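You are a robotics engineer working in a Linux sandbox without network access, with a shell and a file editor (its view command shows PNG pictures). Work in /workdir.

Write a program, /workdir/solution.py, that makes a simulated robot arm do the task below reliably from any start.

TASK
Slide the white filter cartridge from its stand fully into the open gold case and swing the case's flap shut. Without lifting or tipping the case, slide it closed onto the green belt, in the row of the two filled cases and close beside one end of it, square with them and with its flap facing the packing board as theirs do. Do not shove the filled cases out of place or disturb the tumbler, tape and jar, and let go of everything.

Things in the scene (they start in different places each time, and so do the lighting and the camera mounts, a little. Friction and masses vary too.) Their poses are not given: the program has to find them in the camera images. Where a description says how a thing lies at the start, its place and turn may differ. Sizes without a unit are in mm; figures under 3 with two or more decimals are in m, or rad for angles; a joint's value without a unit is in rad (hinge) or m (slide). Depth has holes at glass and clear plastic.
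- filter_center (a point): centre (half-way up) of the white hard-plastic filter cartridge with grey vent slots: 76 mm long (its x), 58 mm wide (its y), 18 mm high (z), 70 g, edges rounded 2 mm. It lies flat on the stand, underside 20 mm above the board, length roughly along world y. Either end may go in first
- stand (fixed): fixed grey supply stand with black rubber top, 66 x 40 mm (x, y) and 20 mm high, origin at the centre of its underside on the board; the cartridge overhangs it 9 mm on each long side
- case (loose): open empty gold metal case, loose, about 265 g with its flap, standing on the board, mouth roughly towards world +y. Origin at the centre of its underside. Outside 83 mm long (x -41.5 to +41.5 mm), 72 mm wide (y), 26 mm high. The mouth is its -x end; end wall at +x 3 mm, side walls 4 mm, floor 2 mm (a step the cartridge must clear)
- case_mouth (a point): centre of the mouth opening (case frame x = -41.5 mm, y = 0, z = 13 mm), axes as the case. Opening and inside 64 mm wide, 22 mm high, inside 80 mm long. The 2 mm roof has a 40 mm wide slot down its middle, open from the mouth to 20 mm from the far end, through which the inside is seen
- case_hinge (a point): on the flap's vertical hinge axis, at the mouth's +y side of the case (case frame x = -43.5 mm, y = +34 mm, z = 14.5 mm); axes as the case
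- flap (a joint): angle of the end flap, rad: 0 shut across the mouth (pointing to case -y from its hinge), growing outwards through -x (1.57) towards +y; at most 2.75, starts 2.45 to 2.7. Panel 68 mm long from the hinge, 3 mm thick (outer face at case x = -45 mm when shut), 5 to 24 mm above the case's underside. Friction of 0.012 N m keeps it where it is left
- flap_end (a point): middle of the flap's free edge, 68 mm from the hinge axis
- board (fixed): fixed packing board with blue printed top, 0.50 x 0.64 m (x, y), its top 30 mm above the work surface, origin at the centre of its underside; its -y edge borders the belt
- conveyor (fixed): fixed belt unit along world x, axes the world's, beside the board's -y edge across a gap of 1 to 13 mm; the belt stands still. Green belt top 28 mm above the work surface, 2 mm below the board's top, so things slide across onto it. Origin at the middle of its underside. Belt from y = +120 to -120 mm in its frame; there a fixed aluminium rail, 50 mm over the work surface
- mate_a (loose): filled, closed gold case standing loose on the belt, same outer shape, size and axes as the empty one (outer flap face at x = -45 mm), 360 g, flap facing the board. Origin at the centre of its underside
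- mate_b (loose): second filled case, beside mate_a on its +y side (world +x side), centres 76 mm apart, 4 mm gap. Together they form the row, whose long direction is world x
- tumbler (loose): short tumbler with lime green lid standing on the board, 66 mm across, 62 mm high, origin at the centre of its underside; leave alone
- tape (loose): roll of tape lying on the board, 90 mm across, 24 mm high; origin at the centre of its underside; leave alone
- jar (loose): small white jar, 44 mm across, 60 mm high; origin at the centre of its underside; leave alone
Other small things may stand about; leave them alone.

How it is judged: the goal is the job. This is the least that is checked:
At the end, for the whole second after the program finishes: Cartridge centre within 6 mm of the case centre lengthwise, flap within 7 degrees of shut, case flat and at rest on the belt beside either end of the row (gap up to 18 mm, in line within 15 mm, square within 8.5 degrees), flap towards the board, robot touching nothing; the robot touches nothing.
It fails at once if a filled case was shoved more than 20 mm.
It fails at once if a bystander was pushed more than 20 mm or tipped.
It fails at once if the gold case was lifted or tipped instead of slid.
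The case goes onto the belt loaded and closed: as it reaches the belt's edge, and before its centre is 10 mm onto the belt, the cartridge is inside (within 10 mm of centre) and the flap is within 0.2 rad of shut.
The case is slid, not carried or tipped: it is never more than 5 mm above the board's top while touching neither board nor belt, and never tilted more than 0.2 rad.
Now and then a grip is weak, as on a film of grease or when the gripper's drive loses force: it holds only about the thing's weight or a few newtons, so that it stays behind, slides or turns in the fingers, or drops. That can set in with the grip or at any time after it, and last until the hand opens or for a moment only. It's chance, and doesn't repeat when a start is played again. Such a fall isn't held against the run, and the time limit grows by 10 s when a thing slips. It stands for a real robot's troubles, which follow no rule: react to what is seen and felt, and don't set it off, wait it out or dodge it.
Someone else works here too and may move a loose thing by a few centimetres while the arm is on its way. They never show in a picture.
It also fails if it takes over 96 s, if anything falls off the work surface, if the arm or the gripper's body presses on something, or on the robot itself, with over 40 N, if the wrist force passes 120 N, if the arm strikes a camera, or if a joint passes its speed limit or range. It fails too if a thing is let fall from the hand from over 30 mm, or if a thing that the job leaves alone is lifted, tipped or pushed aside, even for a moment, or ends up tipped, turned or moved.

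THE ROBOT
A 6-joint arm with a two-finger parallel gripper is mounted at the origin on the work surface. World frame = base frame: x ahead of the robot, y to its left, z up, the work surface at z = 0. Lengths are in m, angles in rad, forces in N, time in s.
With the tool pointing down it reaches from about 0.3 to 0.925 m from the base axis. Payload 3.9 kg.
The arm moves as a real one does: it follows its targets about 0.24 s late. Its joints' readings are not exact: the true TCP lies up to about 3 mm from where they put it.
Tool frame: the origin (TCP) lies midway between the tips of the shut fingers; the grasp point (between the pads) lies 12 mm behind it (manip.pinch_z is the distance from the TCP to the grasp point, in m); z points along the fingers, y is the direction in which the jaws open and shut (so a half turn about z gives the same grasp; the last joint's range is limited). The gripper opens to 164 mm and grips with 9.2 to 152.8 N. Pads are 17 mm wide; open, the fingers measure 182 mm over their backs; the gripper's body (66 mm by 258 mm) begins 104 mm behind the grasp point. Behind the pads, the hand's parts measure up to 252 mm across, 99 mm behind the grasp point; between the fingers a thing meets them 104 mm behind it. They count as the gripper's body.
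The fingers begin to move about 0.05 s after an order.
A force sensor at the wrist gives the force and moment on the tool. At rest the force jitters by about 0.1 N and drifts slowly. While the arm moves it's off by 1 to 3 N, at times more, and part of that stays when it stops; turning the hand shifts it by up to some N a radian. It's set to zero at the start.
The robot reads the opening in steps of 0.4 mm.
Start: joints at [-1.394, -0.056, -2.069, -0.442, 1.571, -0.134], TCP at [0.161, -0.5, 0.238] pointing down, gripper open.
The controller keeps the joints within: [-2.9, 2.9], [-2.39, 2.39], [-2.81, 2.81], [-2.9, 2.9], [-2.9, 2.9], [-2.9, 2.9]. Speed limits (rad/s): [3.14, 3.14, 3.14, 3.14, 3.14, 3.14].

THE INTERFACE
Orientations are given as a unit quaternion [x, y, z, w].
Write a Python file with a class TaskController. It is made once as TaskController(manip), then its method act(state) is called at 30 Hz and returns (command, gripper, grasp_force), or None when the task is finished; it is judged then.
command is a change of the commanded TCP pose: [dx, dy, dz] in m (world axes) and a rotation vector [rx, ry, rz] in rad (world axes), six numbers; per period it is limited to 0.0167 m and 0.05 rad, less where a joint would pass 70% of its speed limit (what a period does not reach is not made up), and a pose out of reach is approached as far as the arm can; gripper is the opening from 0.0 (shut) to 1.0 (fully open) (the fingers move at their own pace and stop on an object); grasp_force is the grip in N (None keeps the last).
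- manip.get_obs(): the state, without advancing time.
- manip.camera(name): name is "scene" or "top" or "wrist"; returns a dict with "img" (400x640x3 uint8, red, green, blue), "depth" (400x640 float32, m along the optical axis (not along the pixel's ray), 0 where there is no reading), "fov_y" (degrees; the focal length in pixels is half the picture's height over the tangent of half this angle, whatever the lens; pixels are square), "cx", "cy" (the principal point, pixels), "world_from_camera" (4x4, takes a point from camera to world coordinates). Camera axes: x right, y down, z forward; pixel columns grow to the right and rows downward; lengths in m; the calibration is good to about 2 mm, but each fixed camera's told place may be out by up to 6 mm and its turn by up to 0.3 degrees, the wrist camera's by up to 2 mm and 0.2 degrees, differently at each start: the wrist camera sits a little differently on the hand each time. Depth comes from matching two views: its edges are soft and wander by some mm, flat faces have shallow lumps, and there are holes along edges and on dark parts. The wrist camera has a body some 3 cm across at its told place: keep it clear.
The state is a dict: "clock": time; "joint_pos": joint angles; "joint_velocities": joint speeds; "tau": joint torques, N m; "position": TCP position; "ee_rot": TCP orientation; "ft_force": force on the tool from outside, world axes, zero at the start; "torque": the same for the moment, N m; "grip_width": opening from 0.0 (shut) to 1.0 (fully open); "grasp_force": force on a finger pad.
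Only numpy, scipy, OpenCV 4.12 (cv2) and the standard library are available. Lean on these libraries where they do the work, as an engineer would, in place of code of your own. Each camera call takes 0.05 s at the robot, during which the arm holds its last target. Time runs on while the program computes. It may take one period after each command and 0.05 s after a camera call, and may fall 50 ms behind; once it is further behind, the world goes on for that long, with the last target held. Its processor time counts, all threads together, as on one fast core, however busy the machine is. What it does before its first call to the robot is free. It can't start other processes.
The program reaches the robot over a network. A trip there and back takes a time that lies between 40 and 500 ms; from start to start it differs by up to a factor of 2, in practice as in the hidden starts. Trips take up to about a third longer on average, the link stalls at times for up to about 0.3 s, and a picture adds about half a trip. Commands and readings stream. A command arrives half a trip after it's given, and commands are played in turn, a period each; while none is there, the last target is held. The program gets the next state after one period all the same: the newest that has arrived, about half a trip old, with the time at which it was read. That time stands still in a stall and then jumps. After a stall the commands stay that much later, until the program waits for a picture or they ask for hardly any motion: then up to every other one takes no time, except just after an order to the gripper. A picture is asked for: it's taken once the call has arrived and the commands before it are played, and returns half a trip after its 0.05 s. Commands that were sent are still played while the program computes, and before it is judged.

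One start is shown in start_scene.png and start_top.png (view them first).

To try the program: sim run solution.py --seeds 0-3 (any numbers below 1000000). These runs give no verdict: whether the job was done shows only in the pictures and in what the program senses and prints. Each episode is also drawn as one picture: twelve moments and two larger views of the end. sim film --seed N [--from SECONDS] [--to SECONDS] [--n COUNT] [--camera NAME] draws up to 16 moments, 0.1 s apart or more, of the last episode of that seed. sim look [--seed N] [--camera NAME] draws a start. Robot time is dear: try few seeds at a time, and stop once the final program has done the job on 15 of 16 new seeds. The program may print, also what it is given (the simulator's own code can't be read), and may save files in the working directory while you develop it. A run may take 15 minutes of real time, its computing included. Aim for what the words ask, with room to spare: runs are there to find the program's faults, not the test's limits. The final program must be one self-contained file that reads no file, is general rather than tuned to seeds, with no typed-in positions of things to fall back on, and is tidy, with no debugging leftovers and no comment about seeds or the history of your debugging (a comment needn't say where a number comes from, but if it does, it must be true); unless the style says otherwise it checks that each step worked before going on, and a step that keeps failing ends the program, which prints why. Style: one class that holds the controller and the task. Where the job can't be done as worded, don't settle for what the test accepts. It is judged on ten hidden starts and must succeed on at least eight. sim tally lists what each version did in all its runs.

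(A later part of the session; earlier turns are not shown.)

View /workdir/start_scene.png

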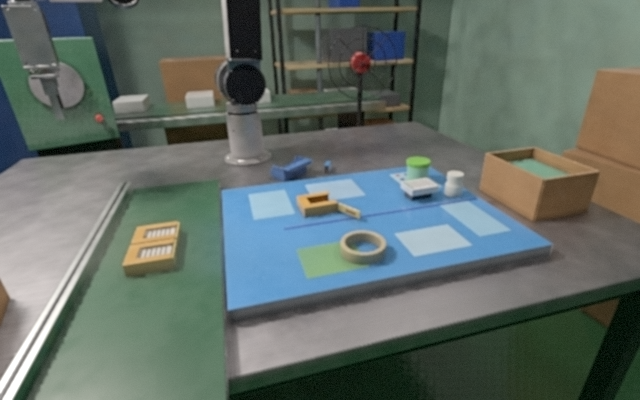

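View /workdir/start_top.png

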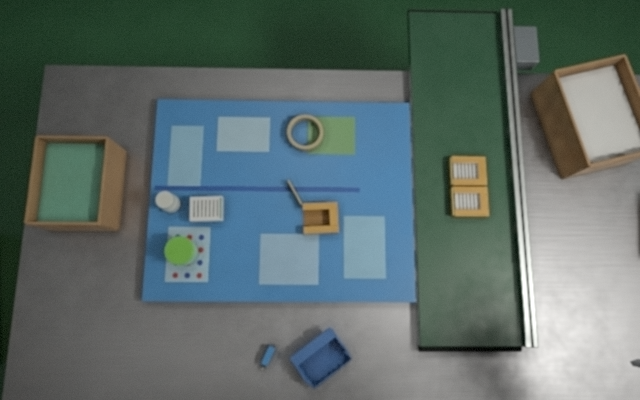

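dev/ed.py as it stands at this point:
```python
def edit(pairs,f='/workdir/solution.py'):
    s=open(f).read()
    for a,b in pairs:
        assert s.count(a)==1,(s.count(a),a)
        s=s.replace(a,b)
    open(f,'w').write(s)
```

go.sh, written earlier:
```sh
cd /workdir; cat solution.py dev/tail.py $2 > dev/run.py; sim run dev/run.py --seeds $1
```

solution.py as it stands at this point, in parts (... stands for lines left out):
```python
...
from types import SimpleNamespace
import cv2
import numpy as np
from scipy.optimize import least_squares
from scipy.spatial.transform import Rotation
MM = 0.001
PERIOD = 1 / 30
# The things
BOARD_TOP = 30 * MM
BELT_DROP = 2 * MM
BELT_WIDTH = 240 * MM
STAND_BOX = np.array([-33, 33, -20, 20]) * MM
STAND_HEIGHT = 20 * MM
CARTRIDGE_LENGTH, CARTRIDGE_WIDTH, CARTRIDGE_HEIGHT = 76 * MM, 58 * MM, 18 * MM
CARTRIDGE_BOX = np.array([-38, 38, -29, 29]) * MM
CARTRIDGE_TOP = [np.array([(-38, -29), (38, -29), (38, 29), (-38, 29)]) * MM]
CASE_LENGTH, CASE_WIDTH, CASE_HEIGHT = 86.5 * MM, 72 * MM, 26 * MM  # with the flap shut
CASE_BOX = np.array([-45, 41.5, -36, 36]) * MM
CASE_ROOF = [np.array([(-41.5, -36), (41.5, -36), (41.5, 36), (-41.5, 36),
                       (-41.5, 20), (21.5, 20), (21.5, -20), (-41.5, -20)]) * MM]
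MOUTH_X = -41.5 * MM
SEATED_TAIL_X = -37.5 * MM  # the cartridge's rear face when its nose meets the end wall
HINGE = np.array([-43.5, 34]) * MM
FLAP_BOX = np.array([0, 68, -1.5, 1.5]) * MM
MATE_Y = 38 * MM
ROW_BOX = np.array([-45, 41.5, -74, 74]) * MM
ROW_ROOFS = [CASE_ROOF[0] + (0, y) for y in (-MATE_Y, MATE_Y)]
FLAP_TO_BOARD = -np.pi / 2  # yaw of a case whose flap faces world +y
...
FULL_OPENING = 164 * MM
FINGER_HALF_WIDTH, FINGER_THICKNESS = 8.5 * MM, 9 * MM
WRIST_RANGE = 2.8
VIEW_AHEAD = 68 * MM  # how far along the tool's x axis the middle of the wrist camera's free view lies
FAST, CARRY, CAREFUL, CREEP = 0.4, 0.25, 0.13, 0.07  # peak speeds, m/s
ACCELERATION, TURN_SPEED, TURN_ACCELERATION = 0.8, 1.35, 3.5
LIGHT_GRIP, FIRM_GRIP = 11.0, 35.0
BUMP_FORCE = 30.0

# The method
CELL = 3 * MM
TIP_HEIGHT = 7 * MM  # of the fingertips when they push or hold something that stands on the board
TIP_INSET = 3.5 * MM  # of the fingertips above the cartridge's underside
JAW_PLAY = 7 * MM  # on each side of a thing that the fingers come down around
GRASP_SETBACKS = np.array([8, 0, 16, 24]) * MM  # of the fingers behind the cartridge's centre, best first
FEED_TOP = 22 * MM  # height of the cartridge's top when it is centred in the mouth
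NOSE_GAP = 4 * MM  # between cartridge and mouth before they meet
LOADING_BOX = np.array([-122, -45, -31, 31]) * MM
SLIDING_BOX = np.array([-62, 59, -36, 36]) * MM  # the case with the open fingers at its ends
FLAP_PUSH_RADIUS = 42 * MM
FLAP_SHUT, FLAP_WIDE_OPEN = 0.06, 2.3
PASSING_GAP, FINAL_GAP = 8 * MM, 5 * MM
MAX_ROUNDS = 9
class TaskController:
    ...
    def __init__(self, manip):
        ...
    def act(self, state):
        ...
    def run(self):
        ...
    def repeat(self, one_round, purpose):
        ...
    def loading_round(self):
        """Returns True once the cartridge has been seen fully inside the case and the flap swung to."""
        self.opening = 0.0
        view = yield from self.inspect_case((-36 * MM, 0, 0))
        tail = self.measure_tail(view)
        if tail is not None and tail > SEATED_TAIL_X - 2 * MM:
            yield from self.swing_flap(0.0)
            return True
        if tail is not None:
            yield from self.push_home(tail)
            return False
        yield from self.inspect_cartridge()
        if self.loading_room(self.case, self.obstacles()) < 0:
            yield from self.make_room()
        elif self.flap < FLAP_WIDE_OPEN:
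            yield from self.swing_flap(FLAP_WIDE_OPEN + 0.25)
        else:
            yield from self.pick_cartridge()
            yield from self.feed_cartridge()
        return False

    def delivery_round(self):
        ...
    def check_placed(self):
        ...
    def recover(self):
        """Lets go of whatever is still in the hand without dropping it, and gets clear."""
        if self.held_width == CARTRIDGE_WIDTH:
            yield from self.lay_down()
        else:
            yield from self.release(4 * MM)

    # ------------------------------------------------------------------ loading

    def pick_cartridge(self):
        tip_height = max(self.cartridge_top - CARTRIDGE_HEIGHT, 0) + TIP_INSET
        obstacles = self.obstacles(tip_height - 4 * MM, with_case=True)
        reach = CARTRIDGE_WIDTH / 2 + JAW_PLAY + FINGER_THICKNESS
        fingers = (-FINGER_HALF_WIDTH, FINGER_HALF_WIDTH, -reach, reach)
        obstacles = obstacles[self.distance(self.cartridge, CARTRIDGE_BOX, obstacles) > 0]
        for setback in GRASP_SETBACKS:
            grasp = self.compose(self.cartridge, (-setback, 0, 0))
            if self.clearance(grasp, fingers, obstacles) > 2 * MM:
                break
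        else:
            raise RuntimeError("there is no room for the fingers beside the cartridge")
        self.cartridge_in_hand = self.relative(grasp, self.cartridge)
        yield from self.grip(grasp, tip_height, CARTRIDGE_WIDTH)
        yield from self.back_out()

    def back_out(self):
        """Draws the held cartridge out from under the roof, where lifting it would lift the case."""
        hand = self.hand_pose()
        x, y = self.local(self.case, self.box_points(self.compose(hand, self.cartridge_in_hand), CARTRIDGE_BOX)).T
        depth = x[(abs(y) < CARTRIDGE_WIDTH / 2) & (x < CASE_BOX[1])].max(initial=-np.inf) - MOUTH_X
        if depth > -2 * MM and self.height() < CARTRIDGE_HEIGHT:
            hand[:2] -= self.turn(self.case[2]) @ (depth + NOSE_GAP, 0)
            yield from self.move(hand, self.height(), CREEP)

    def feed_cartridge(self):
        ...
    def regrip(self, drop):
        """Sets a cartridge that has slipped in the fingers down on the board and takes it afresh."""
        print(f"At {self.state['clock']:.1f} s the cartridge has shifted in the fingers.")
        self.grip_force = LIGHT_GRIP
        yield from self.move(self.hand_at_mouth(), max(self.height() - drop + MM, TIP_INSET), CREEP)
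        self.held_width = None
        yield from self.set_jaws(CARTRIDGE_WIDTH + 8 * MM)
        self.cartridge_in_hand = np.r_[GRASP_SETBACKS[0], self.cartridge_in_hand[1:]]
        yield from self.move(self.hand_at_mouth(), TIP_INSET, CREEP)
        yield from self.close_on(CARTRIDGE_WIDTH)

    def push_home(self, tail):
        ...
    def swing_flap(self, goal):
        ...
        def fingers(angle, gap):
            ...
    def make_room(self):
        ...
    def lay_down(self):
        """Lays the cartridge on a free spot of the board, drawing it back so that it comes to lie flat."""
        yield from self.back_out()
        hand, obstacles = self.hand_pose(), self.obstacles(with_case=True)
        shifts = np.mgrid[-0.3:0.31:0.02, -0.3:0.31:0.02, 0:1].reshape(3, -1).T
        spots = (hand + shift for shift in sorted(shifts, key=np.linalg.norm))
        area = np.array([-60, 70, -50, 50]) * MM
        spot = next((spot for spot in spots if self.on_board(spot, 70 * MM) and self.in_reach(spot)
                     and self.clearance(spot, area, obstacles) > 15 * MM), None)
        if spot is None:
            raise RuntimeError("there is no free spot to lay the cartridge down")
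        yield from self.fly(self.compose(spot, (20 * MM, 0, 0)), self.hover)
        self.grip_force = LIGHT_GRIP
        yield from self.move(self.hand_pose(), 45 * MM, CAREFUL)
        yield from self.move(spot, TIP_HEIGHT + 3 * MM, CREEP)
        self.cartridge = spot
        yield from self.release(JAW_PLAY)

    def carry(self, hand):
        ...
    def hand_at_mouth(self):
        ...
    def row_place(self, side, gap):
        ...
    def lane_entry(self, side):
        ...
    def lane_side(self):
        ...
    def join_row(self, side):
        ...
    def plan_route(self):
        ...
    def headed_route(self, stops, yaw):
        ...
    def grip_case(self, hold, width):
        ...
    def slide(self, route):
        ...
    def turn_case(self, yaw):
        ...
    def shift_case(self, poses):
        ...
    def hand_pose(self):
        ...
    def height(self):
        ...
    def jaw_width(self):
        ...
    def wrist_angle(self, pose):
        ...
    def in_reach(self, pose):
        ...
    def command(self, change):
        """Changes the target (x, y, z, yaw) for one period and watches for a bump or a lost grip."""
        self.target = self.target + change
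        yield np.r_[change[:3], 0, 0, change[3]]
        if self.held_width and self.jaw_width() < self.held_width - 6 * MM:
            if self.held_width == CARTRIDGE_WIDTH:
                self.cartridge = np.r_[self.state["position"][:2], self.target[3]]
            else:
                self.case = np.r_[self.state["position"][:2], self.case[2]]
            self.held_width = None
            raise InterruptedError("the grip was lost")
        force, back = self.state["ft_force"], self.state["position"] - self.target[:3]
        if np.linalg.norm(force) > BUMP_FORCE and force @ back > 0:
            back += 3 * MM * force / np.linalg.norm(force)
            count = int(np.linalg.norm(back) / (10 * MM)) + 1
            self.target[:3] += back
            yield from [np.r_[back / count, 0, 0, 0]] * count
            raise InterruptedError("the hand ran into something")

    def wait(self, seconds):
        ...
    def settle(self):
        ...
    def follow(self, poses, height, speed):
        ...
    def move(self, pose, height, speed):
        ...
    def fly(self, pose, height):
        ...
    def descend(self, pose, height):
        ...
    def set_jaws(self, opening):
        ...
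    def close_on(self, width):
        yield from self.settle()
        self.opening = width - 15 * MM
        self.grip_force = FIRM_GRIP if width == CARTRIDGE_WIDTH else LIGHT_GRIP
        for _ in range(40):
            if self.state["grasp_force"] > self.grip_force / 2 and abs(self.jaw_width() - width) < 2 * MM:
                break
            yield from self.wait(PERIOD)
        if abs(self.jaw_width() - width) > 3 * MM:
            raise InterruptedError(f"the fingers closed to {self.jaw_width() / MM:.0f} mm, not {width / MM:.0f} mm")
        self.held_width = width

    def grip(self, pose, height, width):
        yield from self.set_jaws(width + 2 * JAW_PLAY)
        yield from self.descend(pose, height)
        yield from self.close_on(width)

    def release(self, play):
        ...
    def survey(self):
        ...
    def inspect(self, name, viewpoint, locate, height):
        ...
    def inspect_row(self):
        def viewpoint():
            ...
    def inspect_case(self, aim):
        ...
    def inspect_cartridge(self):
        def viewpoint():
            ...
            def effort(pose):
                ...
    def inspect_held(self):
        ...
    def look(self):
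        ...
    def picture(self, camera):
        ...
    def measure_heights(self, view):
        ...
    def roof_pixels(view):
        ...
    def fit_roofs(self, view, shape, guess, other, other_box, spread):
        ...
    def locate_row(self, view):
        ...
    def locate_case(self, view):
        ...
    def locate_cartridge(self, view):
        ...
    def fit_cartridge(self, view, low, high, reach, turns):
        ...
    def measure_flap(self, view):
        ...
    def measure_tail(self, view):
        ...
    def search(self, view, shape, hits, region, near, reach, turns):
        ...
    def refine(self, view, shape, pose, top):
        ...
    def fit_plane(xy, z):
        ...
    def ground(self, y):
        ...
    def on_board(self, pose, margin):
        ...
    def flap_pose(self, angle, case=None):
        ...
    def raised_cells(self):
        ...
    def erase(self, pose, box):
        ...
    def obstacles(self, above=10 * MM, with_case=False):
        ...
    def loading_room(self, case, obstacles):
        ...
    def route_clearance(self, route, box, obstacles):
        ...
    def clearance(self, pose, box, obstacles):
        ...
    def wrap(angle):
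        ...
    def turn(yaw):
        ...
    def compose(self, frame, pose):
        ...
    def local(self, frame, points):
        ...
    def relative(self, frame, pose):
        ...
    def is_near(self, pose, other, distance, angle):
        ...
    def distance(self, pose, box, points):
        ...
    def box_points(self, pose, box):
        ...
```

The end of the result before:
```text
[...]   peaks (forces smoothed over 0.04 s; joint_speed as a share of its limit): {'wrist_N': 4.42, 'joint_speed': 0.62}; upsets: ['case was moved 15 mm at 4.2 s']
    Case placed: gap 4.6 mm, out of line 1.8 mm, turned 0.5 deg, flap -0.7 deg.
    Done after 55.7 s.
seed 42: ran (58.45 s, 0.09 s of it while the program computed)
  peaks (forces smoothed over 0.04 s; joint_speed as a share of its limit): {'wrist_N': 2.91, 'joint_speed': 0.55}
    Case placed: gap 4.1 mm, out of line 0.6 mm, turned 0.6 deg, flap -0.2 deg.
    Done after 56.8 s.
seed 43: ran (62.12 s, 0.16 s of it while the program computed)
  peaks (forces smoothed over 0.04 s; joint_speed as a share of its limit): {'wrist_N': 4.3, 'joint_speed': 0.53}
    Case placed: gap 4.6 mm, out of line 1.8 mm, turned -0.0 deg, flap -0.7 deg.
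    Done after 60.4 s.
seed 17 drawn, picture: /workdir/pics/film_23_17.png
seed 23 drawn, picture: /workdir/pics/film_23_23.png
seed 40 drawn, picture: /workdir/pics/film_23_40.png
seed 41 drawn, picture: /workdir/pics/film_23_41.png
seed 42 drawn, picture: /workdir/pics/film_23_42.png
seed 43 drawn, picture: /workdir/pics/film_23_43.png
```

```bash
cd /workdir; cat > dev/inj.tpl <<'E'

_B2=TaskController
class TaskController(_B2):
    MODE='@@'; done=False
    def carry(s,hand):
        if s.done:
            yield from _B2.carry(s,hand); return
        s.done=True
        if s.MODE.startswith('tilt'):
            yield from _B2.carry(s,hand)
            if s.MODE=='tilt':
                s.grip_force=9.2; h=s.height()
                p=s.compose(s.hand_pose(),(0.012,0,0))
                yield from s.move(p,h,.1); yield from s.move(p,26*MM+3.5*MM-7*MM,.05); yield from s.wait(.3); yield from s.move(p,h,.1); yield from s.move(hand,h,.1)
                s.grip_force=35
            return
        tgt={'stand':s.compose(s.hand_pose(),(0.05,0.008,0.2)),'standside':s.compose(s.hand_pose(),(0.0,0.034,0.)),'flap':s.compose(s.case,(-.075,.035,0.1)),'roof':s.compose(s.case,(-.02,0.005,0.2)),'mouth':s.compose(s.case,(-.066,0.004,0.1))}[s.MODE]
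        yield from _B2.carry(s,tgt); yield from s.wait(.3)
        s.opening=.066; yield from s.wait(.4); s.opening=.043; yield from s.wait(1.5)
    def run(s):
        s.survey()
        yield from s.repeat(s.loading_round,'load')
E
for m in stand:41 standside:42 flap:43 roof:15 mouth:32 tilt:19; do sed "s/@@/${m%:*}/" dev/inj.tpl > dev/inj.py; echo "== $m"; bash dev/go.sh ${m#*:} dev/inj.py | sed 's/ row(.*lvl/ lvl/' | tail -n +1 | grep -v "survey\|printed\|1 run"; done
```

```text
== stand:41
seed 41: ran (40.88 s, 0.06 s of it while the program computed)
  peaks (forces smoothed over 0.04 s; joint_speed as a share of its limit): {'wrist_N': 2.93, 'joint_speed': 0.41}; upsets: ['case was moved 15 mm at 2.4 s']
    4.4 inspect_case case(526.5 149.4 -94.4) flap 2.69 cart(600.6 374.1 -122.7) top 38.0 lvl 29.8 w 0.4 
       tail None
       pitch 0.0
    6.5 inspect_cartridge case(526.5 149.4 -94.4) flap 2.69 cart(605.4 370.3 241.2) top 38.1 lvl 29.0 w 72.0 
    9.1 pick_cartridge
    At 11.9 s the grip was lost.
    13.9 inspect_case case(526.6 148.8 -94.4) flap 2.698 cart(592.3 329.9 -107.3) top 38.1 lvl 29.9 w 0.4 
       tail None
       pitch 0.325
    15.8 inspect_cartridge case(526.6 148.8 -94.4) flap 2.698 cart(584.1 306.8 253.5) top 29.3 lvl 29.2 w 72.0 
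    18.7 pick_cartridge
       pitch -0.326
    20.9 inspect_held case(526.5 148.9 -94.6) flap 2.692 cart(531.5 232.7 -94.2) top 29.3 lvl 29.9 w 57.7 [-0.0839 -0.0017  0.0078]
    At 21.5 s the cartridge has shifted in the fingers.
       pitch -0.002
    24.4 inspect_held case(526.4 149.0 -94.7) flap 2.693 cart(533.0 226.5 -94.5) top 29.3 lvl 29.7 w 57.7 [-0.0777  0.0002  0.003 ]
    26.8 feed_cartridge
    28.2 inspect_case case(526.4 148.9 -94.4) flap 2.701 cart(533.0 226.5 -94.5) top 29.3 lvl 29.9 w 0.4 
       tail -0.098
    32.2 push_home
    34.3 inspect_case case(526.3 147.4 -94.4) flap 2.698 cart(533.0 226.5 -94.5) top 29.3 lvl 29.9 w 0.4 
       tail -0.038
    39.5 swing_flap
    Done after 39.5 s.
    cpu 1.0
seed 41 drawn, picture: /workdir/pics/film_24_41.png
== standside:42
seed 42: ran (17.91 s, 0.07 s of it while the program computed)
  peaks (forces smoothed over 0.04 s; joint_speed as a share of its limit): {'wrist_N': 1.77, 'joint_speed': 0.39}
    3.9 inspect_case case(575.7 14.0 -101.6) flap 2.506 cart(594.7 225.0 -65.4) top 38.0 lvl 28.2 w 0.4 
       tail None
       pitch -0.0
    5.9 inspect_cartridge case(575.7 14.0 -101.6) flap 2.506 cart(591.4 227.4 290.2) top 38.1 lvl 28.1 w 72.0 
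    8.9 pick_cartridge
    At 11.3 s the grip was lost.
    14.2 inspect_case case(575.9 13.9 -101.4) flap 2.512 cart(620.5 247.0 -69.8) top 38.1 lvl 28.3 w 0.4 
       tail None
       pitch -0.005
    16.2 inspect_cartridge case(575.9 13.9 -101.4) flap 2.512 cart(639.3 242.5 282.4) top 28.1 lvl 28.0 w 72.0 
    Gave up after 16.2 s: there is no room for the fingers beside the cartridge.
    cpu 0.6
seed 42 drawn, picture: /workdir/pics/film_25_42.png
== flap:43
seed 43: ran (42.63 s)
  peaks (forces smoothed over 0.04 s; joint_speed as a share of its limit): {'wrist_N': 6.91, 'joint_speed': 0.36}
    3.8 inspect_case case(606.1 -42.4 -99.3) flap 2.46 cart(413.4 385.0 -105.5) top 38.0 lvl 29.2 w 0.4 
       tail None
       pitch -0.001
    6.5 inspect_cartridge case(606.1 -42.4 -99.3) flap 2.46 cart(415.1 375.7 263.6) top 38.0 lvl 29.3 w 72.0 
    9.2 pick_cartridge
    At 14.0 s the grip was lost.
    15.8 inspect_case case(606.1 -42.4 -99.5) flap 2.473 cart(652.8 25.9 -93.6) top 38.0 lvl 29.2 w 0.4 
       tail None
       pitch -0.26
    17.3 inspect_cartridge case(606.1 -42.4 -99.5) flap 2.473 cart(650.0 41.3 266.7) top 31.2 lvl 29.0 w 72.0 
    20.2 pick_cartridge
       pitch 0.254
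    22.2 inspect_held case(606.0 -42.3 -99.7) flap 2.473 cart(617.3 40.2 -98.7) top 31.2 lvl 29.1 w 58.5 [-0.0832 -0.0027  0.0164]
    At 22.8 s the cartridge has shifted in the fingers.
       pitch -0.001
    25.9 inspect_held case(606.1 -41.9 -99.6) flap 2.471 cart(620.7 37.0 -100.4) top 31.2 lvl 29.0 w 57.7 [-0.0803  0.0012 -0.0135]
       pitch -0.001
    26.7 inspect_held case(606.2 -41.8 -99.5) flap 2.479 cart(620.6 40.1 -99.4) top 31.2 lvl 29.0 w 57.7 [-0.0832  0.0007  0.001 ]
    29.2 feed_cartridge
    30.3 inspect_case case(606.1 -42.3 -99.6) flap 2.462 cart(620.6 40.1 -99.4) top 31.2 lvl 29.2 w 0.4 
       tail -0.095
    34.1 push_home
    36.3 inspect_case case(605.8 -44.1 -99.6) flap 2.474 cart(620.6 40.1 -99.4) top 31.2 lvl 29.2 w 0.4 
       tail -0.038
    41.2 swing_flap
    Done after 41.2 s.
    cpu 1.2
seed 43 drawn, picture: /workdir/pics/film_26_43.png
== roof:15
seed 15: ran (17.67 s, 0.06 s of it while the program computed)
  peaks (forces smoothed over 0.04 s; joint_speed as a share of its limit): {'wrist_N': 1.84, 'joint_speed': 0.4}
    4.3 inspect_case case(548.9 154.9 -99.1) flap 2.672 cart(504.2 392.7 -71.1) top 38.0 lvl 29.7 w 0.4 
       tail None
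       pitch 0.0
    6.4 inspect_cartridge case(548.9 154.9 -99.1) flap 2.672 cart(505.3 389.6 284.6) top 38.1 lvl 29.5 w 72.0 
    9.2 pick_cartridge
    At 12.7 s the grip was lost.
    14.7 inspect_case case(548.4 154.6 -98.9) flap 2.669 cart(556.9 173.8 -87.7) top 38.1 lvl 29.7 w 0.4 
       tail None
       pitch -0.002
    16.2 inspect_cartridge case(548.4 154.6 -98.9) flap 2.669 cart(554.5 166.4 272.9) top 44.1 lvl 29.8 w 72.0 
    Gave up after 16.2 s: there is no room for the fingers beside the cartridge.
    cpu 0.6
seed 15 drawn, picture: /workdir/pics/film_27_15.png
== mouth:32
seed 32: ran (54.97 s, 0.05 s of it while the program computed)
  peaks (forces smoothed over 0.04 s; joint_speed as a share of its limit): {'wrist_N': 4.5, 'joint_speed': 0.38}
    4.1 inspect_case case(472.7 149.6 -66.9) flap 2.606 cart(615.3 199.2 -99.8) top 38.0 lvl 31.2 w 0.4 
       tail None
       pitch 0.002
    6.2 inspect_cartridge case(472.7 149.6 -66.9) flap 2.606 cart(614.2 189.8 266.3) top 37.9 lvl 30.2 w 72.0 
    9.0 pick_cartridge
    At 12.0 s the grip was lost.
    14.5 inspect_case case(472.7 149.3 -67.2) flap 2.6 cart(450.4 211.8 -61.2) top 37.9 lvl 31.1 w 0.4 
       tail None
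       pitch -0.423
    15.7 inspect_cartridge case(472.7 149.3 -67.2) flap 2.6 cart(447.2 213.9 304.7) top 33.7 lvl 31.1 w 72.0 
    18.5 pick_cartridge
       pitch 0.425
    At 20.5 s the cartridge has turned in the fingers.
    26.0 lay_down
    27.8 inspect_case case(472.6 149.4 -67.2) flap 2.6 cart(457.2 353.6 -67.2) top 33.7 lvl 31.2 w 0.4 
       tail None
       pitch 0.001
    30.0 inspect_cartridge case(472.6 149.4 -67.2) flap 2.6 cart(460.9 343.0 292.6) top 18.0 lvl 30.6 w 72.0 
    33.0 pick_cartridge
       pitch -0.0
    35.7 inspect_held case(472.7 149.0 -67.2) flap 2.593 cart(440.1 224.7 -67.8) top 18.0 lvl 31.2 w 57.7 [-0.0824 -0.0007 -0.0104]
       pitch -0.0
    37.8 inspect_held case(472.5 149.4 -67.2) flap 2.595 cart(440.2 225.7 -66.3) top 18.0 lvl 30.5 w 57.7 [-0.0829 -0.0003  0.0156]
       pitch -0.001
    38.7 inspect_held case(472.5 149.4 -67.2) flap 2.594 cart(439.6 226.4 -67.1) top 18.0 lvl 30.5 w 57.7 [-0.0837 -0.0006  0.002 ]
    41.2 feed_cartridge
    42.5 inspect_case case(472.7 149.2 -66.9) flap 2.606 cart(439.6 226.4 -67.1) top 18.0 lvl 31.2 w 0.4 
       tail -0.095
    46.3 push_home
    48.5 inspect_case case(472.9 148.8 -66.7) flap 2.617 cart(439.6 226.4 -67.1) top 18.0 lvl 31.2 w 0.4 
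       tail -0.038
    53.5 swing_flap
    Done after 53.5 s.
    cpu 1.4
seed 32 drawn, picture: /workdir/pics/film_28_32.png
== tilt:19
seed 19: ran (35.1 s, 0.07 s of it while the program computed)
  peaks (forces smoothed over 0.04 s; joint_speed as a share of its limit): {'wrist_N': 4.18, 'joint_speed': 0.36}
    4.0 inspect_case case(543.6 -43.3 -94.4) flap 2.605 cart(607.6 321.0 -65.4) top 38.0 lvl 28.7 w 0.4 
       tail None
       pitch -0.001
    6.4 inspect_cartridge case(543.6 -43.3 -94.4) flap 2.605 cart(603.9 312.6 288.1) top 38.0 lvl 28.1 w 72.0 
    9.1 pick_cartridge
       pitch 0.187
    15.1 inspect_held case(543.5 -43.2 -94.3) flap 2.614 cart(549.6 40.7 -94.2) top 38.0 lvl 28.7 w 57.7 [-0.0842 -0.0002  0.0008]
    At 15.9 s the cartridge has shifted in the fingers.
       pitch -0.001
    19.0 inspect_held case(543.5 -42.8 -94.5) flap 2.608 cart(549.8 37.4 -94.0) top 38.0 lvl 28.5 w 57.7 [-0.0805 -0.0001  0.0094]
    21.5 feed_cartridge
    22.6 inspect_case case(543.5 -43.2 -94.3) flap 2.618 cart(549.8 37.4 -94.0) top 38.0 lvl 28.7 w 0.4 
       tail -0.0935
    26.4 push_home
    28.6 inspect_case case(543.5 -43.5 -94.4) flap 2.609 cart(549.8 37.4 -94.0) top 38.0 lvl 28.8 w 0.4 
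       tail -0.038
    33.7 swing_flap
    Done after 33.7 s.
    cpu 0.9
seed 19 drawn, picture: /workdir/pics/film_29_19.png
```

```bash
cd /workdir; python3 - <<'E'
import sys,re; sys.path.insert(0,'dev')
from ed import edit
s=open('solution.py').read()
def between(a,b): i=s.index(a); return s[i:s.index(b,i)]
edit([
(between("    def pick_cartridge","    def back_out"),'''    def pick_cartridge(self):
        """Grips the cartridge across its width or, if that is blocked, end to end."""
        tip_height = max(self.cartridge_top - CARTRIDGE_HEIGHT, 0) + TIP_INSET
        obstacles = self.obstacles(tip_height - 2 * MM, with_case=True)
        obstacles = obstacles[self.distance(self.cartridge, CARTRIDGE_BOX, obstacles) > 0]
        options = []
        for *hold, width, handicap in CARTRIDGE_GRASPS:
            hand, reach = self.compose(self.cartridge, hold), width / 2 + JAW_PLAY + FINGER_THICKNESS
            room = self.clearance(hand, (-FINGER_HALF_WIDTH, FINGER_HALF_WIDTH, -reach, reach), obstacles)
            if room > 2 * MM and self.in_reach(hand):
                options.append((min(room, 8 * MM) - handicap, hand, width))
        if not options:
            raise RuntimeError("there is no room for the fingers beside the cartridge")
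        _, hand, width = max(options, key=lambda option: option[0])
        self.cartridge_in_hand = self.relative(hand, self.cartridge)
        yield from self.grip(hand, tip_height, width)
        yield from self.back_out()

'''),
("""            yield from self.feed_cartridge()
""","""            yield from self.feed_cartridge() if self.held_width == CARTRIDGE_WIDTH else self.lay_down()
"""),
("GRASP_SETBACKS = np.array([8, 0, 16, 24]) * MM  # of the fingers behind the cartridge's centre, best first\n",
"""GRASP_SETBACK = 8 * MM  # of the fingers behind the cartridge's centre
CARTRIDGE_GRASPS = (  # the hand's pose on the cartridge, the width gripped, and a handicap on its clearance
    [(-setback, 0, 0, CARTRIDGE_WIDTH, abs(setback - GRASP_SETBACK) / 10) for setback in np.arange(0, 25, 8) * MM]
    + [(0, y, turn, CARTRIDGE_LENGTH, 5 * MM) for y in (0, -14 * MM, 14 * MM) for turn in (-np.pi / 2, np.pi / 2)])
"""),
("np.r_[GRASP_SETBACKS[0],","np.r_[GRASP_SETBACK,"),
("""        if self.held_width == CARTRIDGE_WIDTH:
            yield from self.lay_down()""","""        if self.held_width in CARTRIDGE_SIDES:
            yield from self.lay_down()"""),
("""        if self.held_width and self.jaw_width() < self.held_width - 6 * MM:
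            if self.held_width == CARTRIDGE_WIDTH:""","""        if self.held_width and abs(self.jaw_width() - self.held_width) > 6 * MM:
            if self.held_width in CARTRIDGE_SIDES:"""),
("CARTRIDGE_BOX = np","CARTRIDGE_SIDES = (CARTRIDGE_LENGTH, CARTRIDGE_WIDTH)\nCARTRIDGE_BOX = np"),
("        self.cartridge = spot\n","        self.cartridge = self.compose(spot, self.cartridge_in_hand)\n"),
(between("        self.grip_force = FIRM_GRIP if","    def grip(self"),'''        self.grip_force = FIRM_GRIP if width in CARTRIDGE_SIDES else LIGHT_GRIP
        for _ in range(25):
            yield from self.wait(PERIOD)
            if self.state["grasp_force"] > self.grip_force / 2 and abs(self.jaw_width() - width) < 3 * MM:
                self.held_width = width
                return
        raise InterruptedError(f"a grip on {width / MM:.0f} mm ended at {self.jaw_width() / MM:.0f} mm "
                               f"with {self.state['grasp_force']:.0f} N")

'''),
])
E
cat > dev/inj2.py <<'E'

_B2=TaskController
class TaskController(_B2):
    n1=n2=0
    def swing_flap(s,g):
        s.n1+=1
        yield from _B2.swing_flap(s,0.45 if s.n1==1 else g)
    def join_row(s,side):
        s.n2+=1
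        if s.n2==1:
            r=s.row; s.row=s.compose(r,(-0.004,side*0.016,0))
            yield from s.turn_case(r[2]); yield from s.shift_case([s.row_place(side,FINAL_GAP)]); yield from s.turn_case(r[2]+.1); s.row=r
        else: yield from _B2.join_row(s,side)
E
(for m in standside:42 roof:15; do sed "s/@@/${m%:*}/" dev/inj.tpl > dev/inj.py; echo "== $m"; bash dev/go.sh ${m#*:} dev/inj.py; done; bash dev/go.sh 41 dev/inj2.py) | sed 's/ row(.*lvl/ lvl/' | grep -v "survey\|printed\|1 run"
```

```text
== standside:42
seed 42: ran (63.23 s, 0.07 s of it while the program computed)
  peaks (forces smoothed over 0.04 s; joint_speed as a share of its limit): {'wrist_N': 5.05, 'joint_speed': 0.44}
    3.9 inspect_case case(575.8 13.9 -101.5) flap 2.507 cart(594.7 225.0 -65.4) top 38.0 lvl 28.2 w 0.4 
       tail None
       pitch -0.001
    5.9 inspect_cartridge case(575.8 13.9 -101.5) flap 2.507 cart(591.5 227.4 289.7) top 38.1 lvl 28.1 w 72.0 
    8.8 pick_cartridge
    At 10.8 s the grip was lost.
    13.6 inspect_case case(575.8 13.9 -101.7) flap 2.507 cart(620.7 246.8 -70.3) top 38.1 lvl 28.3 w 0.4 
       tail None
       pitch 0.018
    15.7 inspect_cartridge case(575.8 13.9 -101.7) flap 2.507 cart(635.4 246.0 294.5) top 29.2 lvl 27.9 w 72.0 
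    20.1 pick_cartridge
    25.2 lay_down
    28.4 inspect_case case(575.8 14.1 -101.6) flap 2.509 cart(675.5 286.6 -65.5) top 29.2 lvl 28.3 w 0.4 
       tail None
       pitch -0.001
    30.8 inspect_cartridge case(575.8 14.1 -101.6) flap 2.509 cart(672.3 284.5 294.6) top 18.1 lvl 27.7 w 72.0 
    33.7 pick_cartridge
    At 34.3 s the grip was lost.
    37.3 inspect_case case(575.8 14.2 -101.5) flap 2.518 cart(668.3 292.0 -65.4) top 18.1 lvl 28.3 w 0.4 
       tail None
       pitch 0.001
    39.7 inspect_cartridge case(575.8 14.2 -101.5) flap 2.518 cart(671.6 284.4 294.5) top 18.1 lvl 27.7 w 72.0 
    42.6 pick_cartridge
       pitch 0.002
    45.4 inspect_held case(575.6 14.1 -101.9) flap 2.495 cart(591.7 95.2 -101.8) top 18.1 lvl 28.2 w 57.7 [-0.0826 -0.001   0.0024]
       pitch 0.001
    47.1 inspect_held case(575.8 14.7 -101.6) flap 2.513 cart(592.7 95.6 -101.4) top 18.1 lvl 28.1 w 57.7 [-0.0827  0.0002  0.0044]
    49.6 feed_cartridge
    50.8 inspect_case case(575.8 14.2 -101.6) flap 2.514 cart(592.7 95.6 -101.4) top 18.1 lvl 28.3 w 0.4 
       tail -0.0965
    54.6 push_home
    56.8 inspect_case case(575.6 13.7 -101.5) flap 2.519 cart(592.7 95.6 -101.4) top 18.1 lvl 28.3 w 0.4 
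       tail -0.038
    61.8 swing_flap
    Done after 61.8 s.
    cpu 1.5
seed 42 drawn, picture: /workdir/pics/film_30_42.png
== roof:15
seed 15: ran (38.29 s, 0.05 s of it while the program computed)
  peaks (forces smoothed over 0.04 s; joint_speed as a share of its limit): {'wrist_N': 1.83, 'joint_speed': 0.4}
    4.3 inspect_case case(548.9 155.1 -99.2) flap 2.669 cart(504.2 392.7 -71.1) top 38.0 lvl 29.7 w 0.4 
       tail None
       pitch -0.003
    6.3 inspect_cartridge case(548.9 155.1 -99.2) flap 2.669 cart(505.4 389.6 284.7) top 38.1 lvl 29.5 w 72.0 
    9.2 pick_cartridge
    At 12.3 s the grip was lost.
    14.3 inspect_case case(548.2 154.6 -98.5) flap 2.686 cart(556.9 174.4 -87.7) top 38.1 lvl 29.7 w 0.4 
       tail None
       pitch -0.001
    15.8 inspect_cartridge case(548.2 154.6 -98.5) flap 2.686 cart(555.1 169.5 272.1) top 44.0 lvl 29.8 w 72.0 
    18.4 pick_cartridge
       pitch 0.003
    20.4 inspect_held case(548.6 155.2 -98.9) flap 2.682 cart(560.6 235.6 -98.4) top 44.0 lvl 29.7 w 57.7 [-0.0813 -0.0006  0.0087]
       pitch 0.002
    22.1 inspect_held case(548.5 155.4 -99.2) flap 2.677 cart(561.4 237.7 -98.3) top 44.0 lvl 29.5 w 57.7 [-0.0833 -0.0004  0.0155]
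    24.6 feed_cartridge
    25.8 inspect_case case(548.7 155.3 -99.1) flap 2.676 cart(561.4 237.7 -98.3) top 44.0 lvl 29.7 w 0.4 
       tail -0.0965
    29.7 push_home
    31.8 inspect_case case(548.7 155.3 -99.1) flap 2.684 cart(561.4 237.7 -98.3) top 44.0 lvl 29.7 w 0.4 
       tail -0.038
    36.9 swing_flap
    Done after 36.9 s.
    cpu 1.1
seed 15 drawn, picture: /workdir/pics/film_31_15.png
seed 41: ran (74.73 s, 0.18 s of it while the program computed)
  peaks (forces smoothed over 0.04 s; joint_speed as a share of its limit): {'wrist_N': 13.95, 'joint_speed': 0.62}; upsets: ['case was moved 15 mm at 4.2 s']
    3.0 inspect_row case(519.6 170.1 -101.5) flap None cart(600.6 374.1 -122.7) top 38.0 lvl 29.6 w 163.9 
    6.0 inspect_case case(526.5 149.3 -94.5) flap 2.69 cart(600.6 374.1 -122.7) top 38.0 lvl 29.8 w 0.4 
       tail None
       pitch 0.0
    8.1 inspect_cartridge case(526.5 149.3 -94.5) flap 2.69 cart(605.3 370.0 241.3) top 38.1 lvl 29.0 w 72.0 
    10.8 pick_cartridge
       pitch -0.0
    13.5 inspect_held case(526.4 149.0 -94.3) flap 2.705 cart(531.3 231.3 -93.8) top 38.1 lvl 30.0 w 57.7 [-0.0824 -0.0014  0.0089]
       pitch -0.004
    15.5 inspect_held case(526.3 149.0 -94.5) flap 2.694 cart(532.2 219.9 -95.2) top 38.1 lvl 29.7 w 57.7 [-0.0711  0.0003 -0.0117]
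    18.0 feed_cartridge
    19.1 inspect_case case(526.6 149.0 -94.5) flap 2.698 cart(532.2 219.9 -95.2) top 38.1 lvl 29.9 w 0.4 
       tail -0.0965
    23.0 push_home
    25.1 inspect_case case(526.4 147.9 -94.4) flap 2.704 cart(532.2 219.9 -95.2) top 38.1 lvl 29.9 w 0.4 
       tail -0.038
    29.9 swing_flap
    33.4 inspect_case case(528.7 147.3 -94.3) flap 0.395 cart(532.2 219.9 -95.2) top 38.1 lvl 30.3 w 0.4 
    37.7 swing_flap
    41.1 inspect_case case(528.5 146.4 -94.1) flap -0.013 cart(532.2 219.9 -95.2) top 38.1 lvl 30.3 w 0.4 
    45.6 turn_case
    45.6 turn_case
    48.7 shift_case
    49.1 turn_case
    52.5 inspect_row case(536.6 -39.5 -89.9) flap -0.013 cart(532.2 219.9 -95.2) top 38.1 lvl 29.7 w 99.9 
    54.5 inspect_case case(536.8 -40.9 -89.4) flap -0.014 cart(532.2 219.9 -95.2) top 38.1 lvl 30.3 w 99.9 
    57.7 turn_case
    60.8 shift_case
    61.5 turn_case
    64.4 inspect_row case(524.4 -214.2 -84.1) flap -0.014 cart(532.2 219.9 -95.2) top 38.1 lvl 29.8 w 99.9 
    66.1 inspect_case case(525.3 -215.4 -84.5) flap -0.015 cart(532.2 219.9 -95.2) top 38.1 lvl 30.0 w 99.9 
    69.7 turn_case
    70.2 shift_case
    73.1 inspect_row case(540.1 -218.3 -89.8) flap -0.015 cart(532.2 219.9 -95.2) top 38.1 lvl 29.8 w 99.9 
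    Case placed: gap 5.7 mm, out of line 2.0 mm, turned 0.2 deg, flap -0.7 deg.
    Done after 73.1 s.
    cpu 1.8
seed 41 drawn, picture: /workdir/pics/film_32_41.png
```

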